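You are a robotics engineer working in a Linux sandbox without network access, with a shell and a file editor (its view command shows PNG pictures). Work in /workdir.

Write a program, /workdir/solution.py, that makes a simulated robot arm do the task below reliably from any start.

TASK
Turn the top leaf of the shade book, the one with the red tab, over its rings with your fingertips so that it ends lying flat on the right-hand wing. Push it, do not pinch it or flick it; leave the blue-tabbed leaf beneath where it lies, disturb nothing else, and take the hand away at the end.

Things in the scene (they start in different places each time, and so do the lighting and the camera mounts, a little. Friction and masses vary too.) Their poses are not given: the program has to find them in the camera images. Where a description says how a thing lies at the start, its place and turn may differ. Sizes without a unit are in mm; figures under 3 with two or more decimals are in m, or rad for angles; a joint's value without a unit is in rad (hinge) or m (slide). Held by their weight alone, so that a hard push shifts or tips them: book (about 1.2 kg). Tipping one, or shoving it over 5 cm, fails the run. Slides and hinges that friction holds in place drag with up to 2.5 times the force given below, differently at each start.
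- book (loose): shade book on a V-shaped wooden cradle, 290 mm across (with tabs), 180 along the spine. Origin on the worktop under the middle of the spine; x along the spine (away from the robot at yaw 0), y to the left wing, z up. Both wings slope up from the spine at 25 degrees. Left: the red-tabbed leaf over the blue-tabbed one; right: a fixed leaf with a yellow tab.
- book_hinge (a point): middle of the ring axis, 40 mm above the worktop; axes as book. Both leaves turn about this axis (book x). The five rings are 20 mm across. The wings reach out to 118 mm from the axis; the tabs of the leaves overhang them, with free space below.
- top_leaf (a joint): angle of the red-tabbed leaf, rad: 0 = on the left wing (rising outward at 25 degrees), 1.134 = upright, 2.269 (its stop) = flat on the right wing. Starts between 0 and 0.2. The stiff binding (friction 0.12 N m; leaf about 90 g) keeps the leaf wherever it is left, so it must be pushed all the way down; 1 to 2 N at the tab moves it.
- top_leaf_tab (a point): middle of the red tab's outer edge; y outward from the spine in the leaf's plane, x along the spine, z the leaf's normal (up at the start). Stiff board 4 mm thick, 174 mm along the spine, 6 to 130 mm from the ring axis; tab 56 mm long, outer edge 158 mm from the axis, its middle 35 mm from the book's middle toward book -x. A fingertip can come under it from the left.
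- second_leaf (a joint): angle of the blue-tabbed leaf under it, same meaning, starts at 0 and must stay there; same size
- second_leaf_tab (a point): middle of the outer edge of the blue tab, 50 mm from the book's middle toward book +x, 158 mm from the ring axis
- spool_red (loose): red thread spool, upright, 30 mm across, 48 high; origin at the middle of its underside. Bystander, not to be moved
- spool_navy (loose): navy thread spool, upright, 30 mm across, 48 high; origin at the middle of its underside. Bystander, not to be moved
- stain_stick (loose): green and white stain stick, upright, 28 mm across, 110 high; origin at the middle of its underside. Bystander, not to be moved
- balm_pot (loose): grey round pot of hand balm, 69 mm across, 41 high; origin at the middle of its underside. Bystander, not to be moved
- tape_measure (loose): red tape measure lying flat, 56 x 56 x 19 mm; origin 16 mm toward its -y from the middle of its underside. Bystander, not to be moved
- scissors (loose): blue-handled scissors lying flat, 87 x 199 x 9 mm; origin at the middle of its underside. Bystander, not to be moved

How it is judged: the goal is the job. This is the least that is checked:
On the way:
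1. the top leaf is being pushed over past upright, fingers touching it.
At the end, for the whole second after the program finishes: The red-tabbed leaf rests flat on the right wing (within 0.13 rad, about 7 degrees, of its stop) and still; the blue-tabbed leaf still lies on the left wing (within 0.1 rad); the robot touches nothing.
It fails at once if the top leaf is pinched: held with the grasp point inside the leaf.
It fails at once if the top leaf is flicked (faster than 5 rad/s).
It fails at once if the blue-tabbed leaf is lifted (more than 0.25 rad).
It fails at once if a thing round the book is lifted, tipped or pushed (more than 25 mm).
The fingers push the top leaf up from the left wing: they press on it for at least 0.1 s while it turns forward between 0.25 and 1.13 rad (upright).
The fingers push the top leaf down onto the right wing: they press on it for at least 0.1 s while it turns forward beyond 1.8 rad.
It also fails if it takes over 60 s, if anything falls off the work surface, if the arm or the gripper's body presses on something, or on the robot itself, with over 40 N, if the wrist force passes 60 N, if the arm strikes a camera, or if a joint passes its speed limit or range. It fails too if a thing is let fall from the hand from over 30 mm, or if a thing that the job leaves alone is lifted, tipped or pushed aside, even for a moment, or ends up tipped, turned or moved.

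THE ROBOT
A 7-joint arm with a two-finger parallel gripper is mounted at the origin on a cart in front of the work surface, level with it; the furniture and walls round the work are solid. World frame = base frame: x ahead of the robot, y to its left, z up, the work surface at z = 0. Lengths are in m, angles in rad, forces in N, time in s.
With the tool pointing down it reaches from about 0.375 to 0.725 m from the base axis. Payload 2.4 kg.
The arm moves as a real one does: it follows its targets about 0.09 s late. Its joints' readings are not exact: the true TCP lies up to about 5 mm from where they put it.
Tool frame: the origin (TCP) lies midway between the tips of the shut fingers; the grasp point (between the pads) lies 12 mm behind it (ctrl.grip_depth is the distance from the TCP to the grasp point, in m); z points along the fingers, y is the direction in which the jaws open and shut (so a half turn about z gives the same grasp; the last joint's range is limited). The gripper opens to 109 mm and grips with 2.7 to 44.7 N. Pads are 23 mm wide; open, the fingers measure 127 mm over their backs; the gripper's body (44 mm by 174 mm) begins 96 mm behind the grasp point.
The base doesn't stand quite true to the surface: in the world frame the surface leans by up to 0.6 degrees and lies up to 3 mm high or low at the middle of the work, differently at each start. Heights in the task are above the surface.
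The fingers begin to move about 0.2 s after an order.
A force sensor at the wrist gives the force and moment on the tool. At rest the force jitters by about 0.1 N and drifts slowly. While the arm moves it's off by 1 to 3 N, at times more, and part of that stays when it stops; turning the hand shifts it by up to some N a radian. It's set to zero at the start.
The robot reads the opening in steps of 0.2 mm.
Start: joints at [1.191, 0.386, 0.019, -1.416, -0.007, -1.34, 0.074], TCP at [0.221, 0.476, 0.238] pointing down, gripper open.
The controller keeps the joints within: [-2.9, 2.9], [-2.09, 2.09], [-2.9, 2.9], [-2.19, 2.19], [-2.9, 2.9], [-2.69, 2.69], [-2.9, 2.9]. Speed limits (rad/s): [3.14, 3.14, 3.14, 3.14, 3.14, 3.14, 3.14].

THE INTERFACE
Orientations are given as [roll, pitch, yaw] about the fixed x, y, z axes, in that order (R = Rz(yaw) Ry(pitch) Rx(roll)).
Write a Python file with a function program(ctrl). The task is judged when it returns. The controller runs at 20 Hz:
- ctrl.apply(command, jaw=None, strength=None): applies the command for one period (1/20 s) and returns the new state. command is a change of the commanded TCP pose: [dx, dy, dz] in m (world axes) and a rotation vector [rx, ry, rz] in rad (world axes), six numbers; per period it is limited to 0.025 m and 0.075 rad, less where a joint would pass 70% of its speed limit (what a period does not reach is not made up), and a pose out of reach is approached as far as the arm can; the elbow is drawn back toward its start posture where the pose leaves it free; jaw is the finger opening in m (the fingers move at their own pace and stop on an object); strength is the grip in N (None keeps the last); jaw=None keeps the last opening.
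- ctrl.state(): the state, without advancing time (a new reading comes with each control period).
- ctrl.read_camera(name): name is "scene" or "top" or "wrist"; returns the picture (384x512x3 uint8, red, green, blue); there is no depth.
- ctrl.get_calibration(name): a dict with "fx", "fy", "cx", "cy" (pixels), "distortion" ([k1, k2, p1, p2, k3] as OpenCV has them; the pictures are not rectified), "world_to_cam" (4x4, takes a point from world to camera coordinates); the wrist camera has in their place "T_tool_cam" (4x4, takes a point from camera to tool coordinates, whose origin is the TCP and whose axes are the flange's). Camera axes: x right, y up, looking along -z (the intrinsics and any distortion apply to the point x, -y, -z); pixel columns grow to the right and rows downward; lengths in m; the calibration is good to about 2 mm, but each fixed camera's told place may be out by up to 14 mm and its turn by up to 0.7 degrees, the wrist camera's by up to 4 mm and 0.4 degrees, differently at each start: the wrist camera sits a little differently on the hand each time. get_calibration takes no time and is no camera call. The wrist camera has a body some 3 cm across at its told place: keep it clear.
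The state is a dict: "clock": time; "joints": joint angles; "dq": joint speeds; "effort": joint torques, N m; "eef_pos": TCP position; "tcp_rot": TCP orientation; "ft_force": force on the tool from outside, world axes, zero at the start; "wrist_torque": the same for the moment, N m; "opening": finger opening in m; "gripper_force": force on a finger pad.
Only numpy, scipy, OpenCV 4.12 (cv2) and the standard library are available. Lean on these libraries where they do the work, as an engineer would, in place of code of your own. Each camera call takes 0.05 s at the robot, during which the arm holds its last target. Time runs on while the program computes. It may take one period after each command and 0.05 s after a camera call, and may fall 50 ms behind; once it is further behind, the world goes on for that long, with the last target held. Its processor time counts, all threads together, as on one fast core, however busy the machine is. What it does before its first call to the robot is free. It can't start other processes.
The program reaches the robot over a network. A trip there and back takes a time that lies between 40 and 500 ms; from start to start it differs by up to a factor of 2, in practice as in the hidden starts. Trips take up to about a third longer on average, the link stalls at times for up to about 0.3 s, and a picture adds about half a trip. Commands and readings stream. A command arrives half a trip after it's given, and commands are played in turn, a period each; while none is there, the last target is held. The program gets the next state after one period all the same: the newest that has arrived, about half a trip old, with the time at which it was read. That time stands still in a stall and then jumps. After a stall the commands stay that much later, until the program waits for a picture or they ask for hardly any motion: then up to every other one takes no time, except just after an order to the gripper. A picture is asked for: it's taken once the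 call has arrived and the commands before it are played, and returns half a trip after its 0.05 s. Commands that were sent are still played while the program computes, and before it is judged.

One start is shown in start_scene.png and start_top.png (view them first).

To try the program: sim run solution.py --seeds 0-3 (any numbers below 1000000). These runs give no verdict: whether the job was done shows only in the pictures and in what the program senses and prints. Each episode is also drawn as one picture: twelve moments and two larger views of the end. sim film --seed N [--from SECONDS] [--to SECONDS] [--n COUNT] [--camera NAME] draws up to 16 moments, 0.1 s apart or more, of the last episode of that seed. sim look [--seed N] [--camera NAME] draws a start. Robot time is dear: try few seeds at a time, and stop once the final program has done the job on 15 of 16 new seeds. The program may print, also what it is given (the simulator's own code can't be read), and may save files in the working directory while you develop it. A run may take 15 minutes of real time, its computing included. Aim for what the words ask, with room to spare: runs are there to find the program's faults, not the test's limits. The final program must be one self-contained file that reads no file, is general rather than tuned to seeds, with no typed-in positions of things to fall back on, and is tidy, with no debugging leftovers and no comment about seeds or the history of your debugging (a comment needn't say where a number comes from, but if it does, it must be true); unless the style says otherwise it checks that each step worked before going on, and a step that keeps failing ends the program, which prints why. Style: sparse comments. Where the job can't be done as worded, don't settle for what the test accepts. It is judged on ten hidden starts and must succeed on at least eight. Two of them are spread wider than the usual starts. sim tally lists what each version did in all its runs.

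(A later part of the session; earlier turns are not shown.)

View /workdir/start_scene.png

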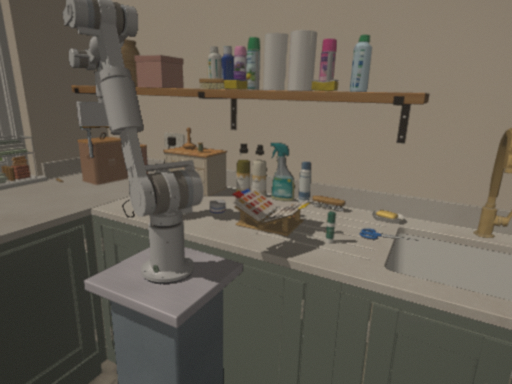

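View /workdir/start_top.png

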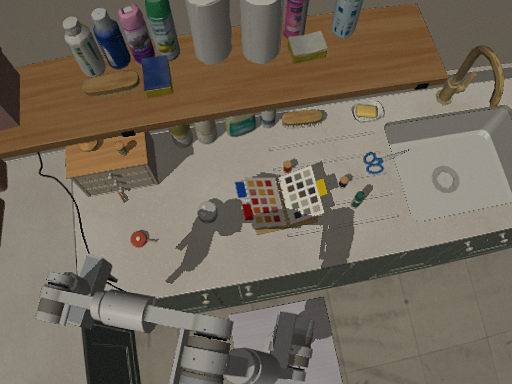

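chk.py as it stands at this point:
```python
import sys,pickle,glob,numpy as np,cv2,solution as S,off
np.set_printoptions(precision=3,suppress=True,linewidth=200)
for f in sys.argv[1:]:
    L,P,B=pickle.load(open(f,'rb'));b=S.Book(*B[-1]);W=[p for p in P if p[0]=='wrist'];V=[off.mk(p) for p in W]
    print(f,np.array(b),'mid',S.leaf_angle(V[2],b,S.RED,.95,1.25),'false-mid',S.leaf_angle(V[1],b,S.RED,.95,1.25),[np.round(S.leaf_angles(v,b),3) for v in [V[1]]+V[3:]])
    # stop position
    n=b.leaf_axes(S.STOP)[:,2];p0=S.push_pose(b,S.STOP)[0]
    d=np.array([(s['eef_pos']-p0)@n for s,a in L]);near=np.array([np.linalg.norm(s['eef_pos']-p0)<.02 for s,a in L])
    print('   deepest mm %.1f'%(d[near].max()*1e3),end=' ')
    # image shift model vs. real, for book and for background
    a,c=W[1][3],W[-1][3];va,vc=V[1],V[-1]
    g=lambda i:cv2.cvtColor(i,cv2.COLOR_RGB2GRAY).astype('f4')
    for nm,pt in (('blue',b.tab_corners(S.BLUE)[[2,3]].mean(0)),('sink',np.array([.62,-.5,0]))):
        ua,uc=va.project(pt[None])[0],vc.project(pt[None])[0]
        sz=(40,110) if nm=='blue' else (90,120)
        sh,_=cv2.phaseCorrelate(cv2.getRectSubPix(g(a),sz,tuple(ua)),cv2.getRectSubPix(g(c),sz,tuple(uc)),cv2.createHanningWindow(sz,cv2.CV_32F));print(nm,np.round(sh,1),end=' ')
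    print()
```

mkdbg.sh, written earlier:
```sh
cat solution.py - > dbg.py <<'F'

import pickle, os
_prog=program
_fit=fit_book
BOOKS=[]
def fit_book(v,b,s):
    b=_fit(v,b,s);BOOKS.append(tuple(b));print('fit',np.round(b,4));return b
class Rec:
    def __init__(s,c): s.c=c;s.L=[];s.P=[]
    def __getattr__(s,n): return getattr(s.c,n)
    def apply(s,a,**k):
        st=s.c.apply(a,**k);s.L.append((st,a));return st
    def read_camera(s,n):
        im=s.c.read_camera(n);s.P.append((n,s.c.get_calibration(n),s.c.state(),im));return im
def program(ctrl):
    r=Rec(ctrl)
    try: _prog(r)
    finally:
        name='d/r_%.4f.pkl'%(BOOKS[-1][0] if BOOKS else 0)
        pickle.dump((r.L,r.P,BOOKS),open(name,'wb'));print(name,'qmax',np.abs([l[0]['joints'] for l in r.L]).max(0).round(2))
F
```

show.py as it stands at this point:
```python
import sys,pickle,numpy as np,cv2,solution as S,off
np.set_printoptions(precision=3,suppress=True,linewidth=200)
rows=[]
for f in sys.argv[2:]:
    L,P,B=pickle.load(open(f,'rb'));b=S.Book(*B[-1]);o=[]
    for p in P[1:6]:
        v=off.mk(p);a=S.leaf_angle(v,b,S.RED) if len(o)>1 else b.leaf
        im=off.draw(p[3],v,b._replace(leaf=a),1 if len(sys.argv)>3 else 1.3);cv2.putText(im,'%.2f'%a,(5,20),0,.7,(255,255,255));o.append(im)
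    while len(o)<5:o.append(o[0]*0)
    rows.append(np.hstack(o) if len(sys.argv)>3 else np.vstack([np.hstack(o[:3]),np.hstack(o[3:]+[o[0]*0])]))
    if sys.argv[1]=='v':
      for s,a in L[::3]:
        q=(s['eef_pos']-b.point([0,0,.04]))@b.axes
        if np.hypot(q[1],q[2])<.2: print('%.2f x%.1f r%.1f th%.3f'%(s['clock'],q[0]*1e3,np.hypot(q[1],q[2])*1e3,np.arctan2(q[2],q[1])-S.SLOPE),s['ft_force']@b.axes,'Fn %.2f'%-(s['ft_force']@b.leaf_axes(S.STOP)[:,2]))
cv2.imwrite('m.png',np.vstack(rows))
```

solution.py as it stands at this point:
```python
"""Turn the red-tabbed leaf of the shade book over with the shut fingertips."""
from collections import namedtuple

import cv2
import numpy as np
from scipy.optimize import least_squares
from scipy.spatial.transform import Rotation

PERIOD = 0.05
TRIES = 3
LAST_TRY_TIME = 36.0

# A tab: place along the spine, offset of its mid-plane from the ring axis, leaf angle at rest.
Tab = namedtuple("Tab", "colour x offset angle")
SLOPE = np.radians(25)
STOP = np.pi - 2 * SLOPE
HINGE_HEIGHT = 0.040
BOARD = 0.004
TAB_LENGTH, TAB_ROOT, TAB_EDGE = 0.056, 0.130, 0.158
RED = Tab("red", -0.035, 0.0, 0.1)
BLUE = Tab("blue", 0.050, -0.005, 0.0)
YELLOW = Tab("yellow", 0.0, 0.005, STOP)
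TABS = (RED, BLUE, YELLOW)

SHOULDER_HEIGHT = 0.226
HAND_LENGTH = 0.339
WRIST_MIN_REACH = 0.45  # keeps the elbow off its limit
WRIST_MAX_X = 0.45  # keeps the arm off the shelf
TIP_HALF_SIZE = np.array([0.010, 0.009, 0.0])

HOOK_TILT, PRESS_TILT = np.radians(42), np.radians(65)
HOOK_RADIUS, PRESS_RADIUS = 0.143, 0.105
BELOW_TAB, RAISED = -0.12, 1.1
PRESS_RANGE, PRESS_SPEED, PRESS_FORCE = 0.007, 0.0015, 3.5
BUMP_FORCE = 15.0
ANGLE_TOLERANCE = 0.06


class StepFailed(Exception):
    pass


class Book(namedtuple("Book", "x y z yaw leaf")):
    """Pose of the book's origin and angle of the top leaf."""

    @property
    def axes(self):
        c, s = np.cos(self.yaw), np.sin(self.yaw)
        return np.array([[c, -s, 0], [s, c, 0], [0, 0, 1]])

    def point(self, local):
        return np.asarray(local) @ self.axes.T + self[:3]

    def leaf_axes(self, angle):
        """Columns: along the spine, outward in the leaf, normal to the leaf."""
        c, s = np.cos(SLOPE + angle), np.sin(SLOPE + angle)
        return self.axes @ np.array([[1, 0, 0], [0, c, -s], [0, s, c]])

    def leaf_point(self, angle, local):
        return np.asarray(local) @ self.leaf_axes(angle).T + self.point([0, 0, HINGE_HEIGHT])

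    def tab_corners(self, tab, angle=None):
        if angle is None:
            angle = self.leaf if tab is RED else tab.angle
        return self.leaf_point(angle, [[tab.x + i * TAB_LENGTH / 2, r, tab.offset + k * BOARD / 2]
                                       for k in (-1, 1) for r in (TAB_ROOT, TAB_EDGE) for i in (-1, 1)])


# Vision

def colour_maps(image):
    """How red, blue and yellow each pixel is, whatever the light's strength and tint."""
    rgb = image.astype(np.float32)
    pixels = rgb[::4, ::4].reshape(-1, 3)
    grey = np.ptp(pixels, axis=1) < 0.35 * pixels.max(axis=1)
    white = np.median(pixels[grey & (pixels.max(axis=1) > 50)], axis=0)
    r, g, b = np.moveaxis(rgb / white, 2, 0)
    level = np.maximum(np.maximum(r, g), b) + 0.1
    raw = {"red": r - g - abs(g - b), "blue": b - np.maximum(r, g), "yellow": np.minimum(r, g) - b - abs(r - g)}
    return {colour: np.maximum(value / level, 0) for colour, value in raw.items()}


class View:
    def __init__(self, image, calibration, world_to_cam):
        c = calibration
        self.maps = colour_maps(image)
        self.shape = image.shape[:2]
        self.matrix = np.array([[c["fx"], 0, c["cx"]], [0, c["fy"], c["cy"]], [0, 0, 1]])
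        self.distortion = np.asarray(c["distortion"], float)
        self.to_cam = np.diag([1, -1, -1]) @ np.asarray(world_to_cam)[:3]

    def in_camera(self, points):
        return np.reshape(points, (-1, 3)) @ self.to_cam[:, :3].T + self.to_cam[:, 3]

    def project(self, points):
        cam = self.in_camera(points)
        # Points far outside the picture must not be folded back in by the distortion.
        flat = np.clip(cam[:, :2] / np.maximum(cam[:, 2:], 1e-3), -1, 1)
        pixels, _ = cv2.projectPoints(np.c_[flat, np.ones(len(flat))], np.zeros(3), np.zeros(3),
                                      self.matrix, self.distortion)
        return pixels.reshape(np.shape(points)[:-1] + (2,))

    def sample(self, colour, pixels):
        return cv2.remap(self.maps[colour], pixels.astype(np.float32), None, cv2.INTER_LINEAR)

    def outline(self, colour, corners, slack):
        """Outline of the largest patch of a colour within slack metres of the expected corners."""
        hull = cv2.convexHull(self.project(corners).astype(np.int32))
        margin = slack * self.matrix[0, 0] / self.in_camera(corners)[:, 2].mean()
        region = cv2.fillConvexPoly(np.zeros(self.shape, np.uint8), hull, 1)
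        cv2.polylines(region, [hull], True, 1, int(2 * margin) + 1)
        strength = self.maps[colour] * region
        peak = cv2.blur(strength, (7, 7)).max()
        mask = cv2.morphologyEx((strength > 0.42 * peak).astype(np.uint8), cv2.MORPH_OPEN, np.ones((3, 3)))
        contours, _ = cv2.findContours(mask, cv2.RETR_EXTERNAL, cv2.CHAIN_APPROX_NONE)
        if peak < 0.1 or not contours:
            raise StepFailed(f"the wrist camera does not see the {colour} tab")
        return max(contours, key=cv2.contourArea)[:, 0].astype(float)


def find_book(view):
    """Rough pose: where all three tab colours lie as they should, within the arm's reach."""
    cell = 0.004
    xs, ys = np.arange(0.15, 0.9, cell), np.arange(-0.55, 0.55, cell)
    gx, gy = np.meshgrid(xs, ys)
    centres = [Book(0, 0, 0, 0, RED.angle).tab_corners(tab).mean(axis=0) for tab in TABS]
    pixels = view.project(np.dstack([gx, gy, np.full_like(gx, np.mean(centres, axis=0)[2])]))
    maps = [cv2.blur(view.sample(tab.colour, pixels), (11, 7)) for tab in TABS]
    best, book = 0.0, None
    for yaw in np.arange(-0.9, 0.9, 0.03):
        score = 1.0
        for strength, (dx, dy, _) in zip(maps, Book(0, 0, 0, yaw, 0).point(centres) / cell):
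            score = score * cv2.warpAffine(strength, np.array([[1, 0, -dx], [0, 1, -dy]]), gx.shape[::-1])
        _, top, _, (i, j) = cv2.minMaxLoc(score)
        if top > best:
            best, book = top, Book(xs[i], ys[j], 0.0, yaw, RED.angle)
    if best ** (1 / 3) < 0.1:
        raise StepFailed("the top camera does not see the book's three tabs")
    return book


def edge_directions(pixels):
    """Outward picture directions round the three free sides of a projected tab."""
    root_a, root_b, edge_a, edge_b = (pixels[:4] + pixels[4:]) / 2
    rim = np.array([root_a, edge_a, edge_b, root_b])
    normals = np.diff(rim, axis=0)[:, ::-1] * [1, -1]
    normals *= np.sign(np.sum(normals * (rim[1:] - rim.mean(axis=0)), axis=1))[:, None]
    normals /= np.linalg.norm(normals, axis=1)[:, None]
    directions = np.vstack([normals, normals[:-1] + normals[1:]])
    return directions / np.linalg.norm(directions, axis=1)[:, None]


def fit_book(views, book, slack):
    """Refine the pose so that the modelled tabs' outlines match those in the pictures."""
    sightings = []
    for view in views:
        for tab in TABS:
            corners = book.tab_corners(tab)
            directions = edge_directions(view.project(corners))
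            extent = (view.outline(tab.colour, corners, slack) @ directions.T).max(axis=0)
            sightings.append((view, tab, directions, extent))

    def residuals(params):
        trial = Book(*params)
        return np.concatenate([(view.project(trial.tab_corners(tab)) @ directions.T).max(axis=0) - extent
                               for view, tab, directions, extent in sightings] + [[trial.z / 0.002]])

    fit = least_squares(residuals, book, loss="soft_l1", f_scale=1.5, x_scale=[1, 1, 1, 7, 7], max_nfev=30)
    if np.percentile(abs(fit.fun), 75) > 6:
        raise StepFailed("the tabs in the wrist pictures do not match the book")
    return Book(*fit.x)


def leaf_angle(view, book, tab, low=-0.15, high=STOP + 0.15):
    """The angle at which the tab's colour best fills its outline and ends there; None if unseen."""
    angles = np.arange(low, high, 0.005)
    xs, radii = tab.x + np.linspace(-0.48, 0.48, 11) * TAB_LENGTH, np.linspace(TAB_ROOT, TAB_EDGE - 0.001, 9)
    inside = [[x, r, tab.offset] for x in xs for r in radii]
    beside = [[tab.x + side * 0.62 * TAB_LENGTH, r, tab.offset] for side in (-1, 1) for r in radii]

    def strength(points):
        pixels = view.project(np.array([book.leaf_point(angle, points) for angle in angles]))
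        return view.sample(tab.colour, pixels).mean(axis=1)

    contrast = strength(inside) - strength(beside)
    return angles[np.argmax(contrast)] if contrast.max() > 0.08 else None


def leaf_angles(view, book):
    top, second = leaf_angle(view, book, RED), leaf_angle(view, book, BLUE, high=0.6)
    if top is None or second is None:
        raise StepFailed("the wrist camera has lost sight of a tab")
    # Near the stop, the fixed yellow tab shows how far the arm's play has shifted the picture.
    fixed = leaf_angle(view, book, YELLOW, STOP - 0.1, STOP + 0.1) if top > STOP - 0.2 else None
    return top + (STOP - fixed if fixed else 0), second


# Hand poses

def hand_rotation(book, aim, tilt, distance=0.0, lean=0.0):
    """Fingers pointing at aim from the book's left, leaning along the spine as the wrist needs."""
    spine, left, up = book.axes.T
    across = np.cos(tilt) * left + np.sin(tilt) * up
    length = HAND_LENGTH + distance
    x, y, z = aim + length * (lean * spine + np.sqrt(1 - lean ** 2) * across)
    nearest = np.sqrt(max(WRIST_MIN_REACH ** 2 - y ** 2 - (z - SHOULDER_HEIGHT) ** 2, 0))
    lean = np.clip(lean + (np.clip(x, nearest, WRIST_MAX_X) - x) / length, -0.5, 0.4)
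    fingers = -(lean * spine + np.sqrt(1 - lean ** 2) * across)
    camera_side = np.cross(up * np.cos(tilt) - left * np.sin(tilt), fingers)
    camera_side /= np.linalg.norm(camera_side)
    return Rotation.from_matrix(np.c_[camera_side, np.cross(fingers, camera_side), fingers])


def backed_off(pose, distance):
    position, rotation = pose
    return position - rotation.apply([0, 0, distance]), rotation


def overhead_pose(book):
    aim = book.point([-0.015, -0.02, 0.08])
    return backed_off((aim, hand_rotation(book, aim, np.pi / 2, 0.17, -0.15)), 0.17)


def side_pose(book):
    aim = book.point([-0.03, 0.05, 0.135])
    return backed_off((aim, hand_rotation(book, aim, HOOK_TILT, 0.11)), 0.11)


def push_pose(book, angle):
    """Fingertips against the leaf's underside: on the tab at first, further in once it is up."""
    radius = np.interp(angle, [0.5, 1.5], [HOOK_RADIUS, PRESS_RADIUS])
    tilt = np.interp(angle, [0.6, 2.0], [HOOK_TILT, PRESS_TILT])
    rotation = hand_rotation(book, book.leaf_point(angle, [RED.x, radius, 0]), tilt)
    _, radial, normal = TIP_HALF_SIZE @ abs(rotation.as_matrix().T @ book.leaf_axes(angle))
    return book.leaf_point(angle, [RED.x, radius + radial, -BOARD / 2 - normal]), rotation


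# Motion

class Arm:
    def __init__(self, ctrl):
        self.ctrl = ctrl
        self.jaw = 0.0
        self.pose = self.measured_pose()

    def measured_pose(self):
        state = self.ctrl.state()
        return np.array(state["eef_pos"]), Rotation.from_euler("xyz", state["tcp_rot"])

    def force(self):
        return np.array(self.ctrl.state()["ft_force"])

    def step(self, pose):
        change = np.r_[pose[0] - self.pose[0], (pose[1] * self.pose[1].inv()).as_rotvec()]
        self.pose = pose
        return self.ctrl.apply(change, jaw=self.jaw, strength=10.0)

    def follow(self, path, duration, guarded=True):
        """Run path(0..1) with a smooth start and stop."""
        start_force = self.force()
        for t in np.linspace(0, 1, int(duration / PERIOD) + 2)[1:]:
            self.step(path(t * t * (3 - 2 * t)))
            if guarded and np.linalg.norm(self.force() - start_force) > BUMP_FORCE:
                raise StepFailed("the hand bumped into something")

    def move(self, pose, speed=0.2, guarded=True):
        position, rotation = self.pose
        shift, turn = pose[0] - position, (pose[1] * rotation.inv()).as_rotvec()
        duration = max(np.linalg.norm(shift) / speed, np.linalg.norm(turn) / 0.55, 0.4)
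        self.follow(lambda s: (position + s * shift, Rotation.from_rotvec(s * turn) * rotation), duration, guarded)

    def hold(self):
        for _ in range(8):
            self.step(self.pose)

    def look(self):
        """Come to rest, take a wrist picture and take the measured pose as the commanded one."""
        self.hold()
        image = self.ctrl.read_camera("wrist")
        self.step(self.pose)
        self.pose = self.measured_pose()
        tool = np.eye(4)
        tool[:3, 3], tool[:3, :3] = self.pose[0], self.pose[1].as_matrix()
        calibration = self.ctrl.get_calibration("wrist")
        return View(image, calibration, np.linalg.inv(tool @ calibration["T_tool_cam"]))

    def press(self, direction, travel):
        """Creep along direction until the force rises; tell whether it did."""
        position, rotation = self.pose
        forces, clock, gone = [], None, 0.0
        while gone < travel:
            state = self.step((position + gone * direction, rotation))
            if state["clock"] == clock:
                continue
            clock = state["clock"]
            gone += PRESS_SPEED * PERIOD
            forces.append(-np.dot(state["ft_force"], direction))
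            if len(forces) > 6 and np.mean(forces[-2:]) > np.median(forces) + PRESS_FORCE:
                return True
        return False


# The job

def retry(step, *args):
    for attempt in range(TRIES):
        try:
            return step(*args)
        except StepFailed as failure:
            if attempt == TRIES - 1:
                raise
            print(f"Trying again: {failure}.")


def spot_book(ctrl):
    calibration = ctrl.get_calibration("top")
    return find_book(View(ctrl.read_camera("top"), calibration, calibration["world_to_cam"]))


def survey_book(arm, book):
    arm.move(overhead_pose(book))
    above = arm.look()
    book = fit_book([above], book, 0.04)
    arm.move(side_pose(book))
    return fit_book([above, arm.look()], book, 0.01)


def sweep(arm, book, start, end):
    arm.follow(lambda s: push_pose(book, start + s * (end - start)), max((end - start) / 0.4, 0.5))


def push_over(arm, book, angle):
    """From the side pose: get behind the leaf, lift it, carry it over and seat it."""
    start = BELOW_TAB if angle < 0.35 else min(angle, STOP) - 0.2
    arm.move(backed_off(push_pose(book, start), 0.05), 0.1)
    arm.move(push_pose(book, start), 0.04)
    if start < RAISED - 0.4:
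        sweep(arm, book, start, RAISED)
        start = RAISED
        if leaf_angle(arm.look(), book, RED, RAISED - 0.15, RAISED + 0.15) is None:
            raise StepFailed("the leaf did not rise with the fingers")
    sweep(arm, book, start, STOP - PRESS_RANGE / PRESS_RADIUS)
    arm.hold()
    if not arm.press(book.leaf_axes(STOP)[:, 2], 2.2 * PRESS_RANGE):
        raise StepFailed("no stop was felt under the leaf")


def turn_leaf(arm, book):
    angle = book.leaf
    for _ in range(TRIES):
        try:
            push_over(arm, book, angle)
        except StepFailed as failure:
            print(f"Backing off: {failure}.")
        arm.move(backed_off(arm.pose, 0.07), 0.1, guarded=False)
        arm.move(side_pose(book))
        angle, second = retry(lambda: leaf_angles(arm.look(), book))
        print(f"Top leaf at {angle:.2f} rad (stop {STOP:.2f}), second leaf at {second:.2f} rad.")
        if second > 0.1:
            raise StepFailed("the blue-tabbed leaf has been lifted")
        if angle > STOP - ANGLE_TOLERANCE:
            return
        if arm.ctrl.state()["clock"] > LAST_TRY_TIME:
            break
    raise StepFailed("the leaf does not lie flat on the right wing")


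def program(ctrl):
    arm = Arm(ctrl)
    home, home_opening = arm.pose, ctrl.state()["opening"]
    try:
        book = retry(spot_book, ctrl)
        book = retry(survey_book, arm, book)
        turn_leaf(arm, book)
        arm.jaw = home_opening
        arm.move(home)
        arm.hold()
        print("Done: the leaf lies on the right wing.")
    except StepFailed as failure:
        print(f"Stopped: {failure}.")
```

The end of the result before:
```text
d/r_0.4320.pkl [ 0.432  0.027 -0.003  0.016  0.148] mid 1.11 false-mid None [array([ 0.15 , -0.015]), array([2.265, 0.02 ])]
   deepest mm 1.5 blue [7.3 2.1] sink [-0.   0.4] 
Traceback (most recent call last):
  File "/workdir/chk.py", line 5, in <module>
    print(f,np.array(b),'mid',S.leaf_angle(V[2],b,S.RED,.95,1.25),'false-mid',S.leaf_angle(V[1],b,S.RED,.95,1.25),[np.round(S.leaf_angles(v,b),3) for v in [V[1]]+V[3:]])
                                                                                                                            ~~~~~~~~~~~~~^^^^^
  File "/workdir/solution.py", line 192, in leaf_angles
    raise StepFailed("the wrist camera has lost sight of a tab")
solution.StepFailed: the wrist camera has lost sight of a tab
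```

```bash
cd /workdir; mv d/r_0.4344.pkl d/old0.pkl; python3 chk.py d/r_*.pkl; python3 show.py v d/r_0.4320.pkl | awk 'NR>12' | cut -c1-70
```

```bash
cd /workdir; sim film --seed 110 --from 7.5 --to 16.5 --n 16 --camera wrist
```

```text
d/r_0.4320.pkl [ 0.432  0.027 -0.003  0.016  0.148] mid 1.11 false-mid None [array([ 0.15 , -0.015]), array([2.265, 0.02 ])]
   deepest mm 1.5 blue [7.3 2.1] sink [-0.   0.4] 
d/r_0.4504.pkl [ 0.45   0.014 -0.004  0.128  0.025] mid 1.1150000000000002 false-mid None [array([0.02, 0.  ]), array([2.26 , 0.005])]
   deepest mm -2.3 blue [ 1.  -0.8] sink [ 0.1 -0.2] 
d/r_0.5205.pkl [ 0.52   0.118 -0.003 -0.089  0.048] mid 1.105 false-mid None [array([0.04, 0.01]), array([1.11, 0.02]), array([2.26, 0.02])]
   deepest mm -0.3 blue [0.7 0.1] sink [0.2 0.1] 
d/r_0.5664.pkl [ 0.566  0.019 -0.002 -0.117  0.206] mid 1.1150000000000002 false-mid None [array([0.2 , 0.01]), array([1.13, 0.01]), array([2.255, 0.005])]
   deepest mm 2.1 blue [1.1 1.7] sink [ 0.4 -0.3] 
8.29 x-35.5 r160.3 th-0.152 [-2.505  0.395  1.815] Fn 1.81
8.47 x-35.4 r153.0 th-0.174 [-3.589  1.024  1.185] Fn 1.51
8.58 x-35.4 r149.7 th-0.185 [-2.522  0.194  1.157] Fn 1.13
8.76 x-35.3 r147.8 th-0.191 [-2.51   0.297  1.445] Fn 1.44
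8.90 x-35.1 r147.2 th-0.187 [-2.138  0.074  1.424] Fn 1.32
9.03 x-35.3 r146.5 th-0.171 [-2.155  0.413  1.191] Fn 1.25
9.19 x-35.3 r146.4 th-0.127 [-1.782  0.728  1.167] Fn 1.37
9.36 x-35.6 r146.5 th-0.071 [-2.963 -0.038  2.038] Fn 1.83
9.49 x-35.6 r146.5 th-0.017 [-2.249  0.589  1.529] Fn 1.63
9.67 x-35.8 r146.3 th0.061 [-3.086  0.683  1.969] Fn 2.07
9.81 x-35.8 r145.7 th0.125 [-2.049  1.728 -1.037] Fn -0.21
9.96 x-35.8 r145.0 th0.209 [-1.674  0.35  -1.119] Fn -0.87
10.09 x-35.8 r144.7 th0.289 [-1.585  1.128 -0.901] Fn -0.34
10.27 x-35.5 r145.4 th0.395 [-2.909  0.85  -0.832] Fn -0.39
10.40 x-35.6 r145.1 th0.470 [-1.72   1.178 -0.337] Fn 0.19
10.56 x-35.7 r142.4 th0.559 [-3.356  3.212  2.294] Fn 3.44
10.70 x-35.5 r139.3 th0.644 [-3.184  3.806  1.628] Fn 3.08
10.85 x-35.2 r136.3 th0.726 [-3.148  3.033  2.734] Fn 3.76
10.99 x-35.2 r133.8 th0.797 [-2.054  3.077  2.624] Fn 3.68
11.16 x-35.3 r131.3 th0.870 [-2.736  2.49   3.047] Fn 3.81
11.31 x-35.4 r129.4 th0.926 [-2.604  3.517  3.818] Fn 4.95
11.38 x-35.4 r128.6 th0.949 [-2.576  3.271  2.548] Fn 3.69
11.58 x-35.4 r127.0 th0.997 [-2.739  2.597  2.673] Fn 3.52
11.72 x-35.4 r126.5 th1.012 [-2.195  2.381  3.192] Fn 3.90
11.89 x-35.4 r126.3 th1.024 [-2.221  2.518  3.569] Fn 4.30
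12.39 x-35.5 r125.9 th1.024 [-2.188  0.34   1.506] Fn 1.51
12.57 x-35.6 r125.8 th1.023 [-2.339  0.167  1.47 ] Fn 1.40
12.72 x-35.5 r125.8 th1.025 [-3.046  2.065  1.759] Fn 2.47
12.86 x-35.2 r125.4 th1.039 [-3.452  2.885  3.044] Fn 3.98
12.99 x-34.7 r124.4 th1.066 [-2.294  2.742  2.433] Fn 3.36
13.16 x-34.4 r122.9 th1.120 [-1.98   2.047  3.52 ] Fn 4.06
13.32 x-34.3 r121.0 th1.188 [-2.349  2.236  2.815] Fn 3.50
13.47 x-34.5 r118.6 th1.260 [-1.632  2.78   3.678] Fn 4.51
13.61 x-34.8 r116.0 th1.335 [-2.595  2.847  3.381] Fn 4.27
13.78 x-34.9 r113.1 th1.430 [-2.802  1.936  3.887] Fn 4.34
13.92 x-34.7 r112.9 th1.515 [-2.667  1.134  4.337] Fn 4.41
14.07 x-34.5 r113.0 th1.611 [-0.756  0.93   3.099] Fn 3.20
14.13 x-34.5 r113.0 th1.647 [-1.139  0.989  2.533] Fn 2.71
14.38 x-35.0 r113.4 th1.775 [-1.33   1.412  1.697] Fn 2.13
14.51 x-35.0 r113.0 th1.822 [-0.85   1.165  3.539] Fn 3.70
14.63 x-34.9 r113.1 th1.889 [-0.638  2.59   1.289] Fn 2.26
14.82 x-35.1 r114.2 th1.981 [-2.477  2.202  1.065] Fn 1.90
14.97 x-35.0 r114.2 th2.049 [-1.933  2.037  1.572] Fn 2.29
15.10 x-34.9 r114.1 th2.099 [-2.27   1.26   1.993] Fn 2.34
15.24 x-34.8 r114.1 th2.139 [-1.053  1.202  2.132] Fn 2.44
15.41 x-34.8 r114.1 th2.166 [-1.393  0.406  2.424] Fn 2.37
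15.57 x-34.8 r114.0 th2.173 [-1.021  0.328  3.044] Fn 2.90
15.71 x-34.8 r114.0 th2.173 [-0.856 -0.02   3.19 ] Fn 2.88
15.87 x-34.8 r114.0 th2.173 [-0.801 -0.239  3.261] Fn 2.85
16.02 x-34.9 r113.9 th2.174 [-1.074 -0.199  3.356] Fn 2.96
16.13 x-35.0 r113.8 th2.176 [-0.895 -0.052  3.397] Fn 3.06
16.32 x-35.0 r113.7 th2.179 [-1.067 -0.291  3.59 ] Fn 3.13
16.47 x-35.1 r113.6 th2.181 [-1.013 -0.537  3.499] Fn 2.94
16.62 x-35.1 r113.6 th2.183 [-1.109 -0.465  3.224] Fn 2.73
16.75 x-35.1 r113.6 th2.185 [-1.032 -0.478  3.59 ] Fn 3.05
16.92 x-35.1 r113.6 th2.187 [-1.088 -0.41   3.422] Fn 2.93
17.07 x-35.1 r113.6 th2.189 [-1.18  -0.269  3.278] Fn 2.86
17.23 x-35.0 r113.6 th2.191 [-1.323 -0.456  3.411] Fn 2.90
17.37 x-35.0 r113.6 th2.193 [-1.449 -0.568  3.353] Fn 2.80
17.52 x-35.0 r113.7 th2.195 [-1.362 -0.361  3.404] Fn 2.93
17.67 x-35.0 r113.7 th2.197 [-1.532 -0.37   3.214] Fn 2.76
17.80 x-35.0 r113.7 th2.199 [-1.596 -0.425  3.389] Fn 2.89
17.95 x-35.0 r113.7 th2.201 [-1.553 -0.297  3.276] Fn 2.84
18.12 x-35.0 r113.7 th2.204 [-1.565 -0.378  3.209] Fn 2.75
18.27 x-35.0 r113.7 th2.205 [-1.579 -0.453  3.45 ] Fn 2.94
18.41 x-35.0 r113.7 th2.207 [-1.643 -0.697  3.575] Fn 2.95
18.55 x-35.0 r113.6 th2.209 [-1.509 -0.83   3.49 ] Fn 2.81
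18.73 x-35.0 r113.5 th2.211 [-1.592 -0.861  3.438] Fn 2.75
18.86 x-35.0 r113.4 th2.212 [-1.527 -0.978  3.489] Fn 2.75
19.02 x-35.1 r113.3 th2.214 [-2.041 -0.999  3.315] Fn 2.58
19.17 x-35.1 r113.2 th2.215 [-2.148 -1.01   3.309] Fn 2.57
19.29 x-35.1 r113.1 th2.217 [-2.214 -0.929  3.263] Fn 2.56
19.45 x-35.1 r113.0 th2.219 [-2.384 -0.8    3.195] Fn 2.56
19.62 x-35.1 r113.0 th2.221 [-2.625 -0.777  3.182] Fn 2.56
19.77 x-35.0 r113.0 th2.223 [-2.778 -0.726  3.219] Fn 2.61
19.89 x-35.0 r113.0 th2.225 [-2.728 -0.466  3.144] Fn 2.65
20.07 x-35.0 r113.0 th2.227 [-2.743 -0.368  3.238] Fn 2.78
20.21 x-35.0 r113.0 th2.229 [-3.014 -0.288  3.014] Fn 2.61
20.38 x-35.0 r113.1 th2.231 [-3.157 -0.288  3.157] Fn 2.74
20.50 x-35.0 r113.1 th2.233 [-2.955 -0.057  2.926] Fn 2.63
20.65 x-35.0 r113.1 th2.235 [-3.069 -0.166  2.818] Fn 2.48
20.81 x-35.0 r113.1 th2.237 [-2.978 -0.298  2.745] Fn 2.36
20.97 x-35.0 r113.1 th2.239 [-3.027 -0.192  2.892] Fn 2.54
21.12 x-35.0 r113.1 th2.241 [-3.199 -0.242  2.887] Fn 2.51
21.27 x-34.9 r113.1 th2.243 [-3.311 -0.35   2.886] Fn 2.47
21.42 x-34.9 r113.1 th2.245 [-3.224 -0.389  3.016] Fn 2.57
21.57 x-34.9 r113.1 th2.247 [-3.304 -0.428  2.929] Fn 2.47
21.68 x-34.9 r113.1 th2.248 [-3.356 -0.507  3.08 ] Fn 2.58
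21.86 x-34.9 r113.1 th2.251 [-3.56  -0.332  3.081] Fn 2.65
22.01 x-34.9 r113.1 th2.253 [-3.417 -0.508  3.123] Fn 2.62
22.18 x-34.9 r113.1 th2.255 [-3.348 -0.614  3.005] Fn 2.46
22.32 x-34.9 r113.1 th2.257 [-3.375 -0.535  3.284] Fn 2.75
22.47 x-34.9 r113.0 th2.259 [-3.281 -0.401  3.365] Fn 2.88
22.62 x-34.9 r113.1 th2.259 [-3.545  0.161  4.645] Fn 4.28
22.75 x-34.9 r113.1 th2.260 [-3.078  0.107  5.235] Fn 4.79
22.91 x-34.9 r113.0 th2.260 [-3.236  0.171  6.952] Fn 6.37
23.04 x-34.9 r113.0 th2.260 [-3.557  0.068  7.805] Fn 7.10
23.20 x-35.0 r113.0 th2.260 [-2.753 -0.109  7.243] Fn 6.52
23.36 x-36.3 r114.4 th2.183 [-1.811 -0.4    0.4  ] Fn 0.19
23.48 x-35.1 r116.6 th2.050 [-3.372  0.711  0.493] Fn 0.75
23.67 x-33.5 r125.1 th1.836 [-2.715  0.775  1.127] Fn 1.35
23.81 x-32.5 r129.8 th1.733 [-2.318  2.046  1.297] Fn 2.04
23.97 x-33.4 r132.9 th1.696 [-2.898 -0.926  1.508] Fn 0.98
24.07 x-32.5 r129.7 th1.581 [-2.557 -1.222 -0.146] Fn -0.65
24.27 x-31.7 r129.0 th1.249 [-2.3   -2.333  2.266] Fn 1.07
24.43 x-30.9 r142.3 th0.948 [-3.234  1.928  2.26 ] Fn 2.86
24.57 x-30.4 r164.1 th0.723 [-2.465  1.688  3.332] Fn 3.73
24.67 x-30.9 r181.1 th0.607 [-3.246 -1.408  0.42 ] Fn -0.21
```

```text
picture: /workdir/pics/part_0_110.png
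```

View /workdir/pics/part_0_110.png

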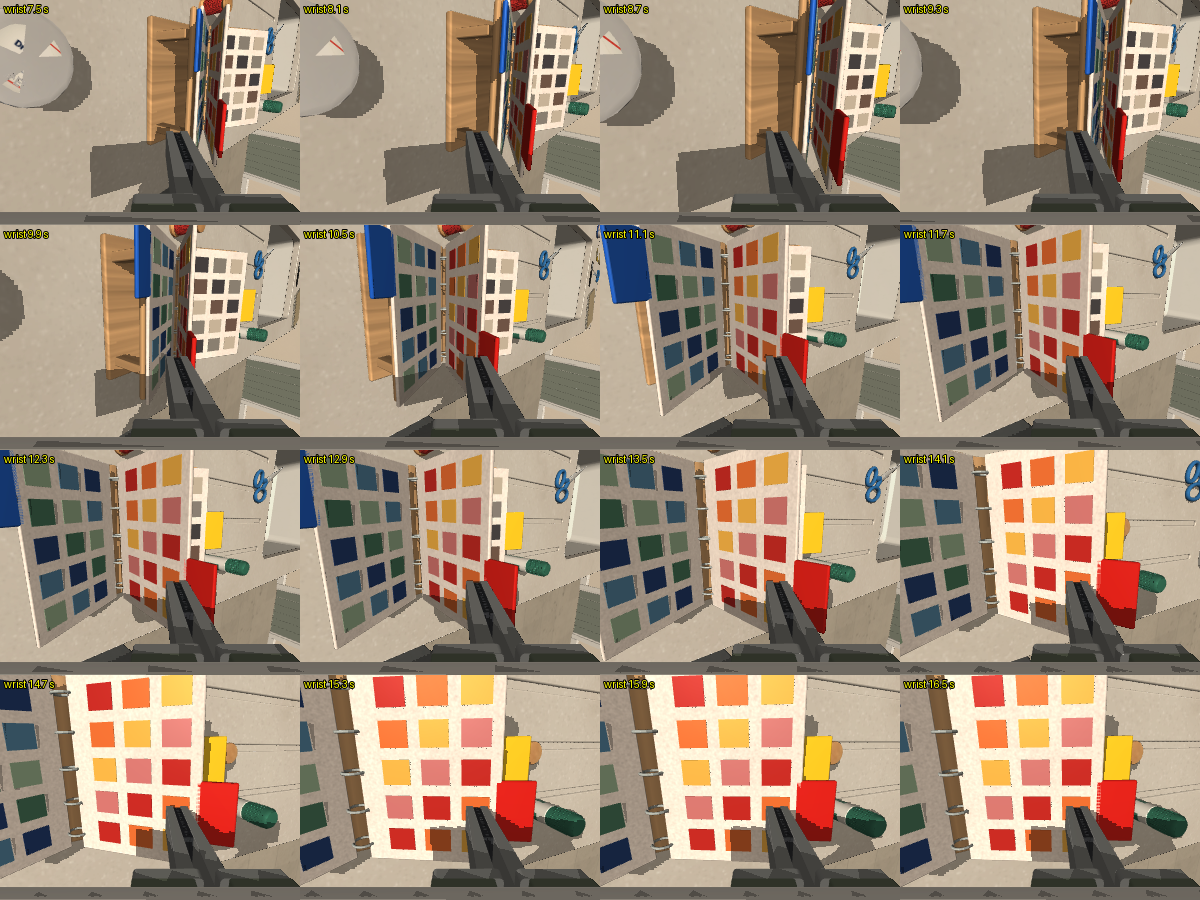

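```bash
cd /workdir; python3 - <<'E'
s=open('solution.py').read()
def r(a,b):
    global s
    assert a in s,a
    s=s.replace(a,b)
r("[0.5, 1.5], [HOOK_RADIUS, PRESS_RADIUS]","[0.3, 0.85, 2.0], [HOOK_RADIUS, LIFT_RADIUS, PRESS_RADIUS]")
r("HOOK_RADIUS, PRESS_RADIUS = 0.143, 0.105","PUSH_X = RED.x + 0.008  # nearer the book's middle, so the push twists it less\nHOOK_RADIUS, LIFT_RADIUS, PRESS_RADIUS = 0.143, 0.137, 0.105  # of the fingertips' innermost corner")
r("[RED.x, radius, 0]","[PUSH_X, radius, 0]")
r("[RED.x, radius + radial","[PUSH_X, radius + radial")
open('solution.py','w').write(s)
E
sh mkdbg.sh; mkdir -p d/old; mv d/r_* d/old; sim run dbg.py --seeds 110,119,138 | tee run.txt; F=$(grep -o 'd/r_[0-9.]*pkl' run.txt); python3 chk.py $F; sed -i 's/if len(o)>1 else b.leaf/if len(o)>1 else b.leaf;a=a or 0/' show.py; python3 show.py n $F
```

View /workdir/m.png

```text
seed 110: ran (28.25 s, 0.15 s of it while the program computed)
  peaks (forces smoothed over 0.04 s; joint_speed as a share of its limit): {'wrist_N': 6.96, 'joint_speed': 0.32}
  printed:
    fit [ 0.4315  0.0267 -0.0031  0.0145  0.1192]
    fit [ 0.432   0.0273 -0.0031  0.0158  0.1483]
    Top leaf at 2.27 rad (stop 2.27), second leaf at -0.01 rad.
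    Done: the leaf lies on the right wing.
    d/r_0.4320.pkl qmax [1.19 0.81 0.46 2.03 0.49 1.64 1.05]
seed 119: ran (30.22 s, 0.14 s of it while the program computed)
  peaks (forces smoothed over 0.04 s; joint_speed as a share of its limit): {'wrist_N': 6.68, 'joint_speed': 0.31}
  printed:
    fit [ 0.5657  0.019  -0.0051 -0.1121  0.178 ]
    fit [ 0.5664  0.0186 -0.002  -0.1168  0.206 ]
    Top leaf at 2.27 rad (stop 2.27), second leaf at 0.02 rad.
    Done: the leaf lies on the right wing.
    d/r_0.5664.pkl qmax [1.19 0.93 0.36 1.93 0.7  1.46 1.08]
seed 138: ran (29.27 s, 0.13 s of it while the program computed)
  peaks (forces smoothed over 0.04 s; joint_speed as a share of its limit): {'wrist_N': 6.87, 'joint_speed': 0.33}
  printed:
    fit [ 0.5281  0.0967 -0.0064  0.1691  0.0301]
    fit [ 0.529   0.0957 -0.0066  0.1669  0.0663]
    Top leaf at 2.27 rad (stop 2.27), second leaf at 0.01 rad.
    Done: the leaf lies on the right wing.
    d/r_0.5290.pkl qmax [1.19 0.94 0.32 1.89 0.53 1.65 0.87]
seed 110 drawn, picture: /workdir/pics/film_10_110.png
seed 119 drawn, picture: /workdir/pics/film_10_119.png
seed 138 drawn, picture: /workdir/pics/film_10_138.png
3 run
d/r_0.4320.pkl [ 0.432  0.027 -0.003  0.016  0.148] mid 1.1900000000000002 false-mid None [array([ 0.15 , -0.015]), array([ 2.27, -0.01])]
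   deepest mm -1.3 blue [ 1.  -0.1] sink [-0.1  0.3] 
d/r_0.5664.pkl [ 0.566  0.019 -0.002 -0.117  0.206] mid 1.1150000000000002 false-mid None [array([0.2 , 0.01]), array([2.27, 0.01])]
   deepest mm 0.5 blue [ 0.1 -0.4] sink [ 0.3 -0.3] 
d/r_0.5290.pkl [ 0.529  0.096 -0.007  0.167  0.066] mid 1.105 false-mid None [array([0.06, 0.  ]), array([2.27 , 0.005])]
   deepest mm 0.8 blue [ 0.8 -0.9] sink [ 0.4 -0.1]
```

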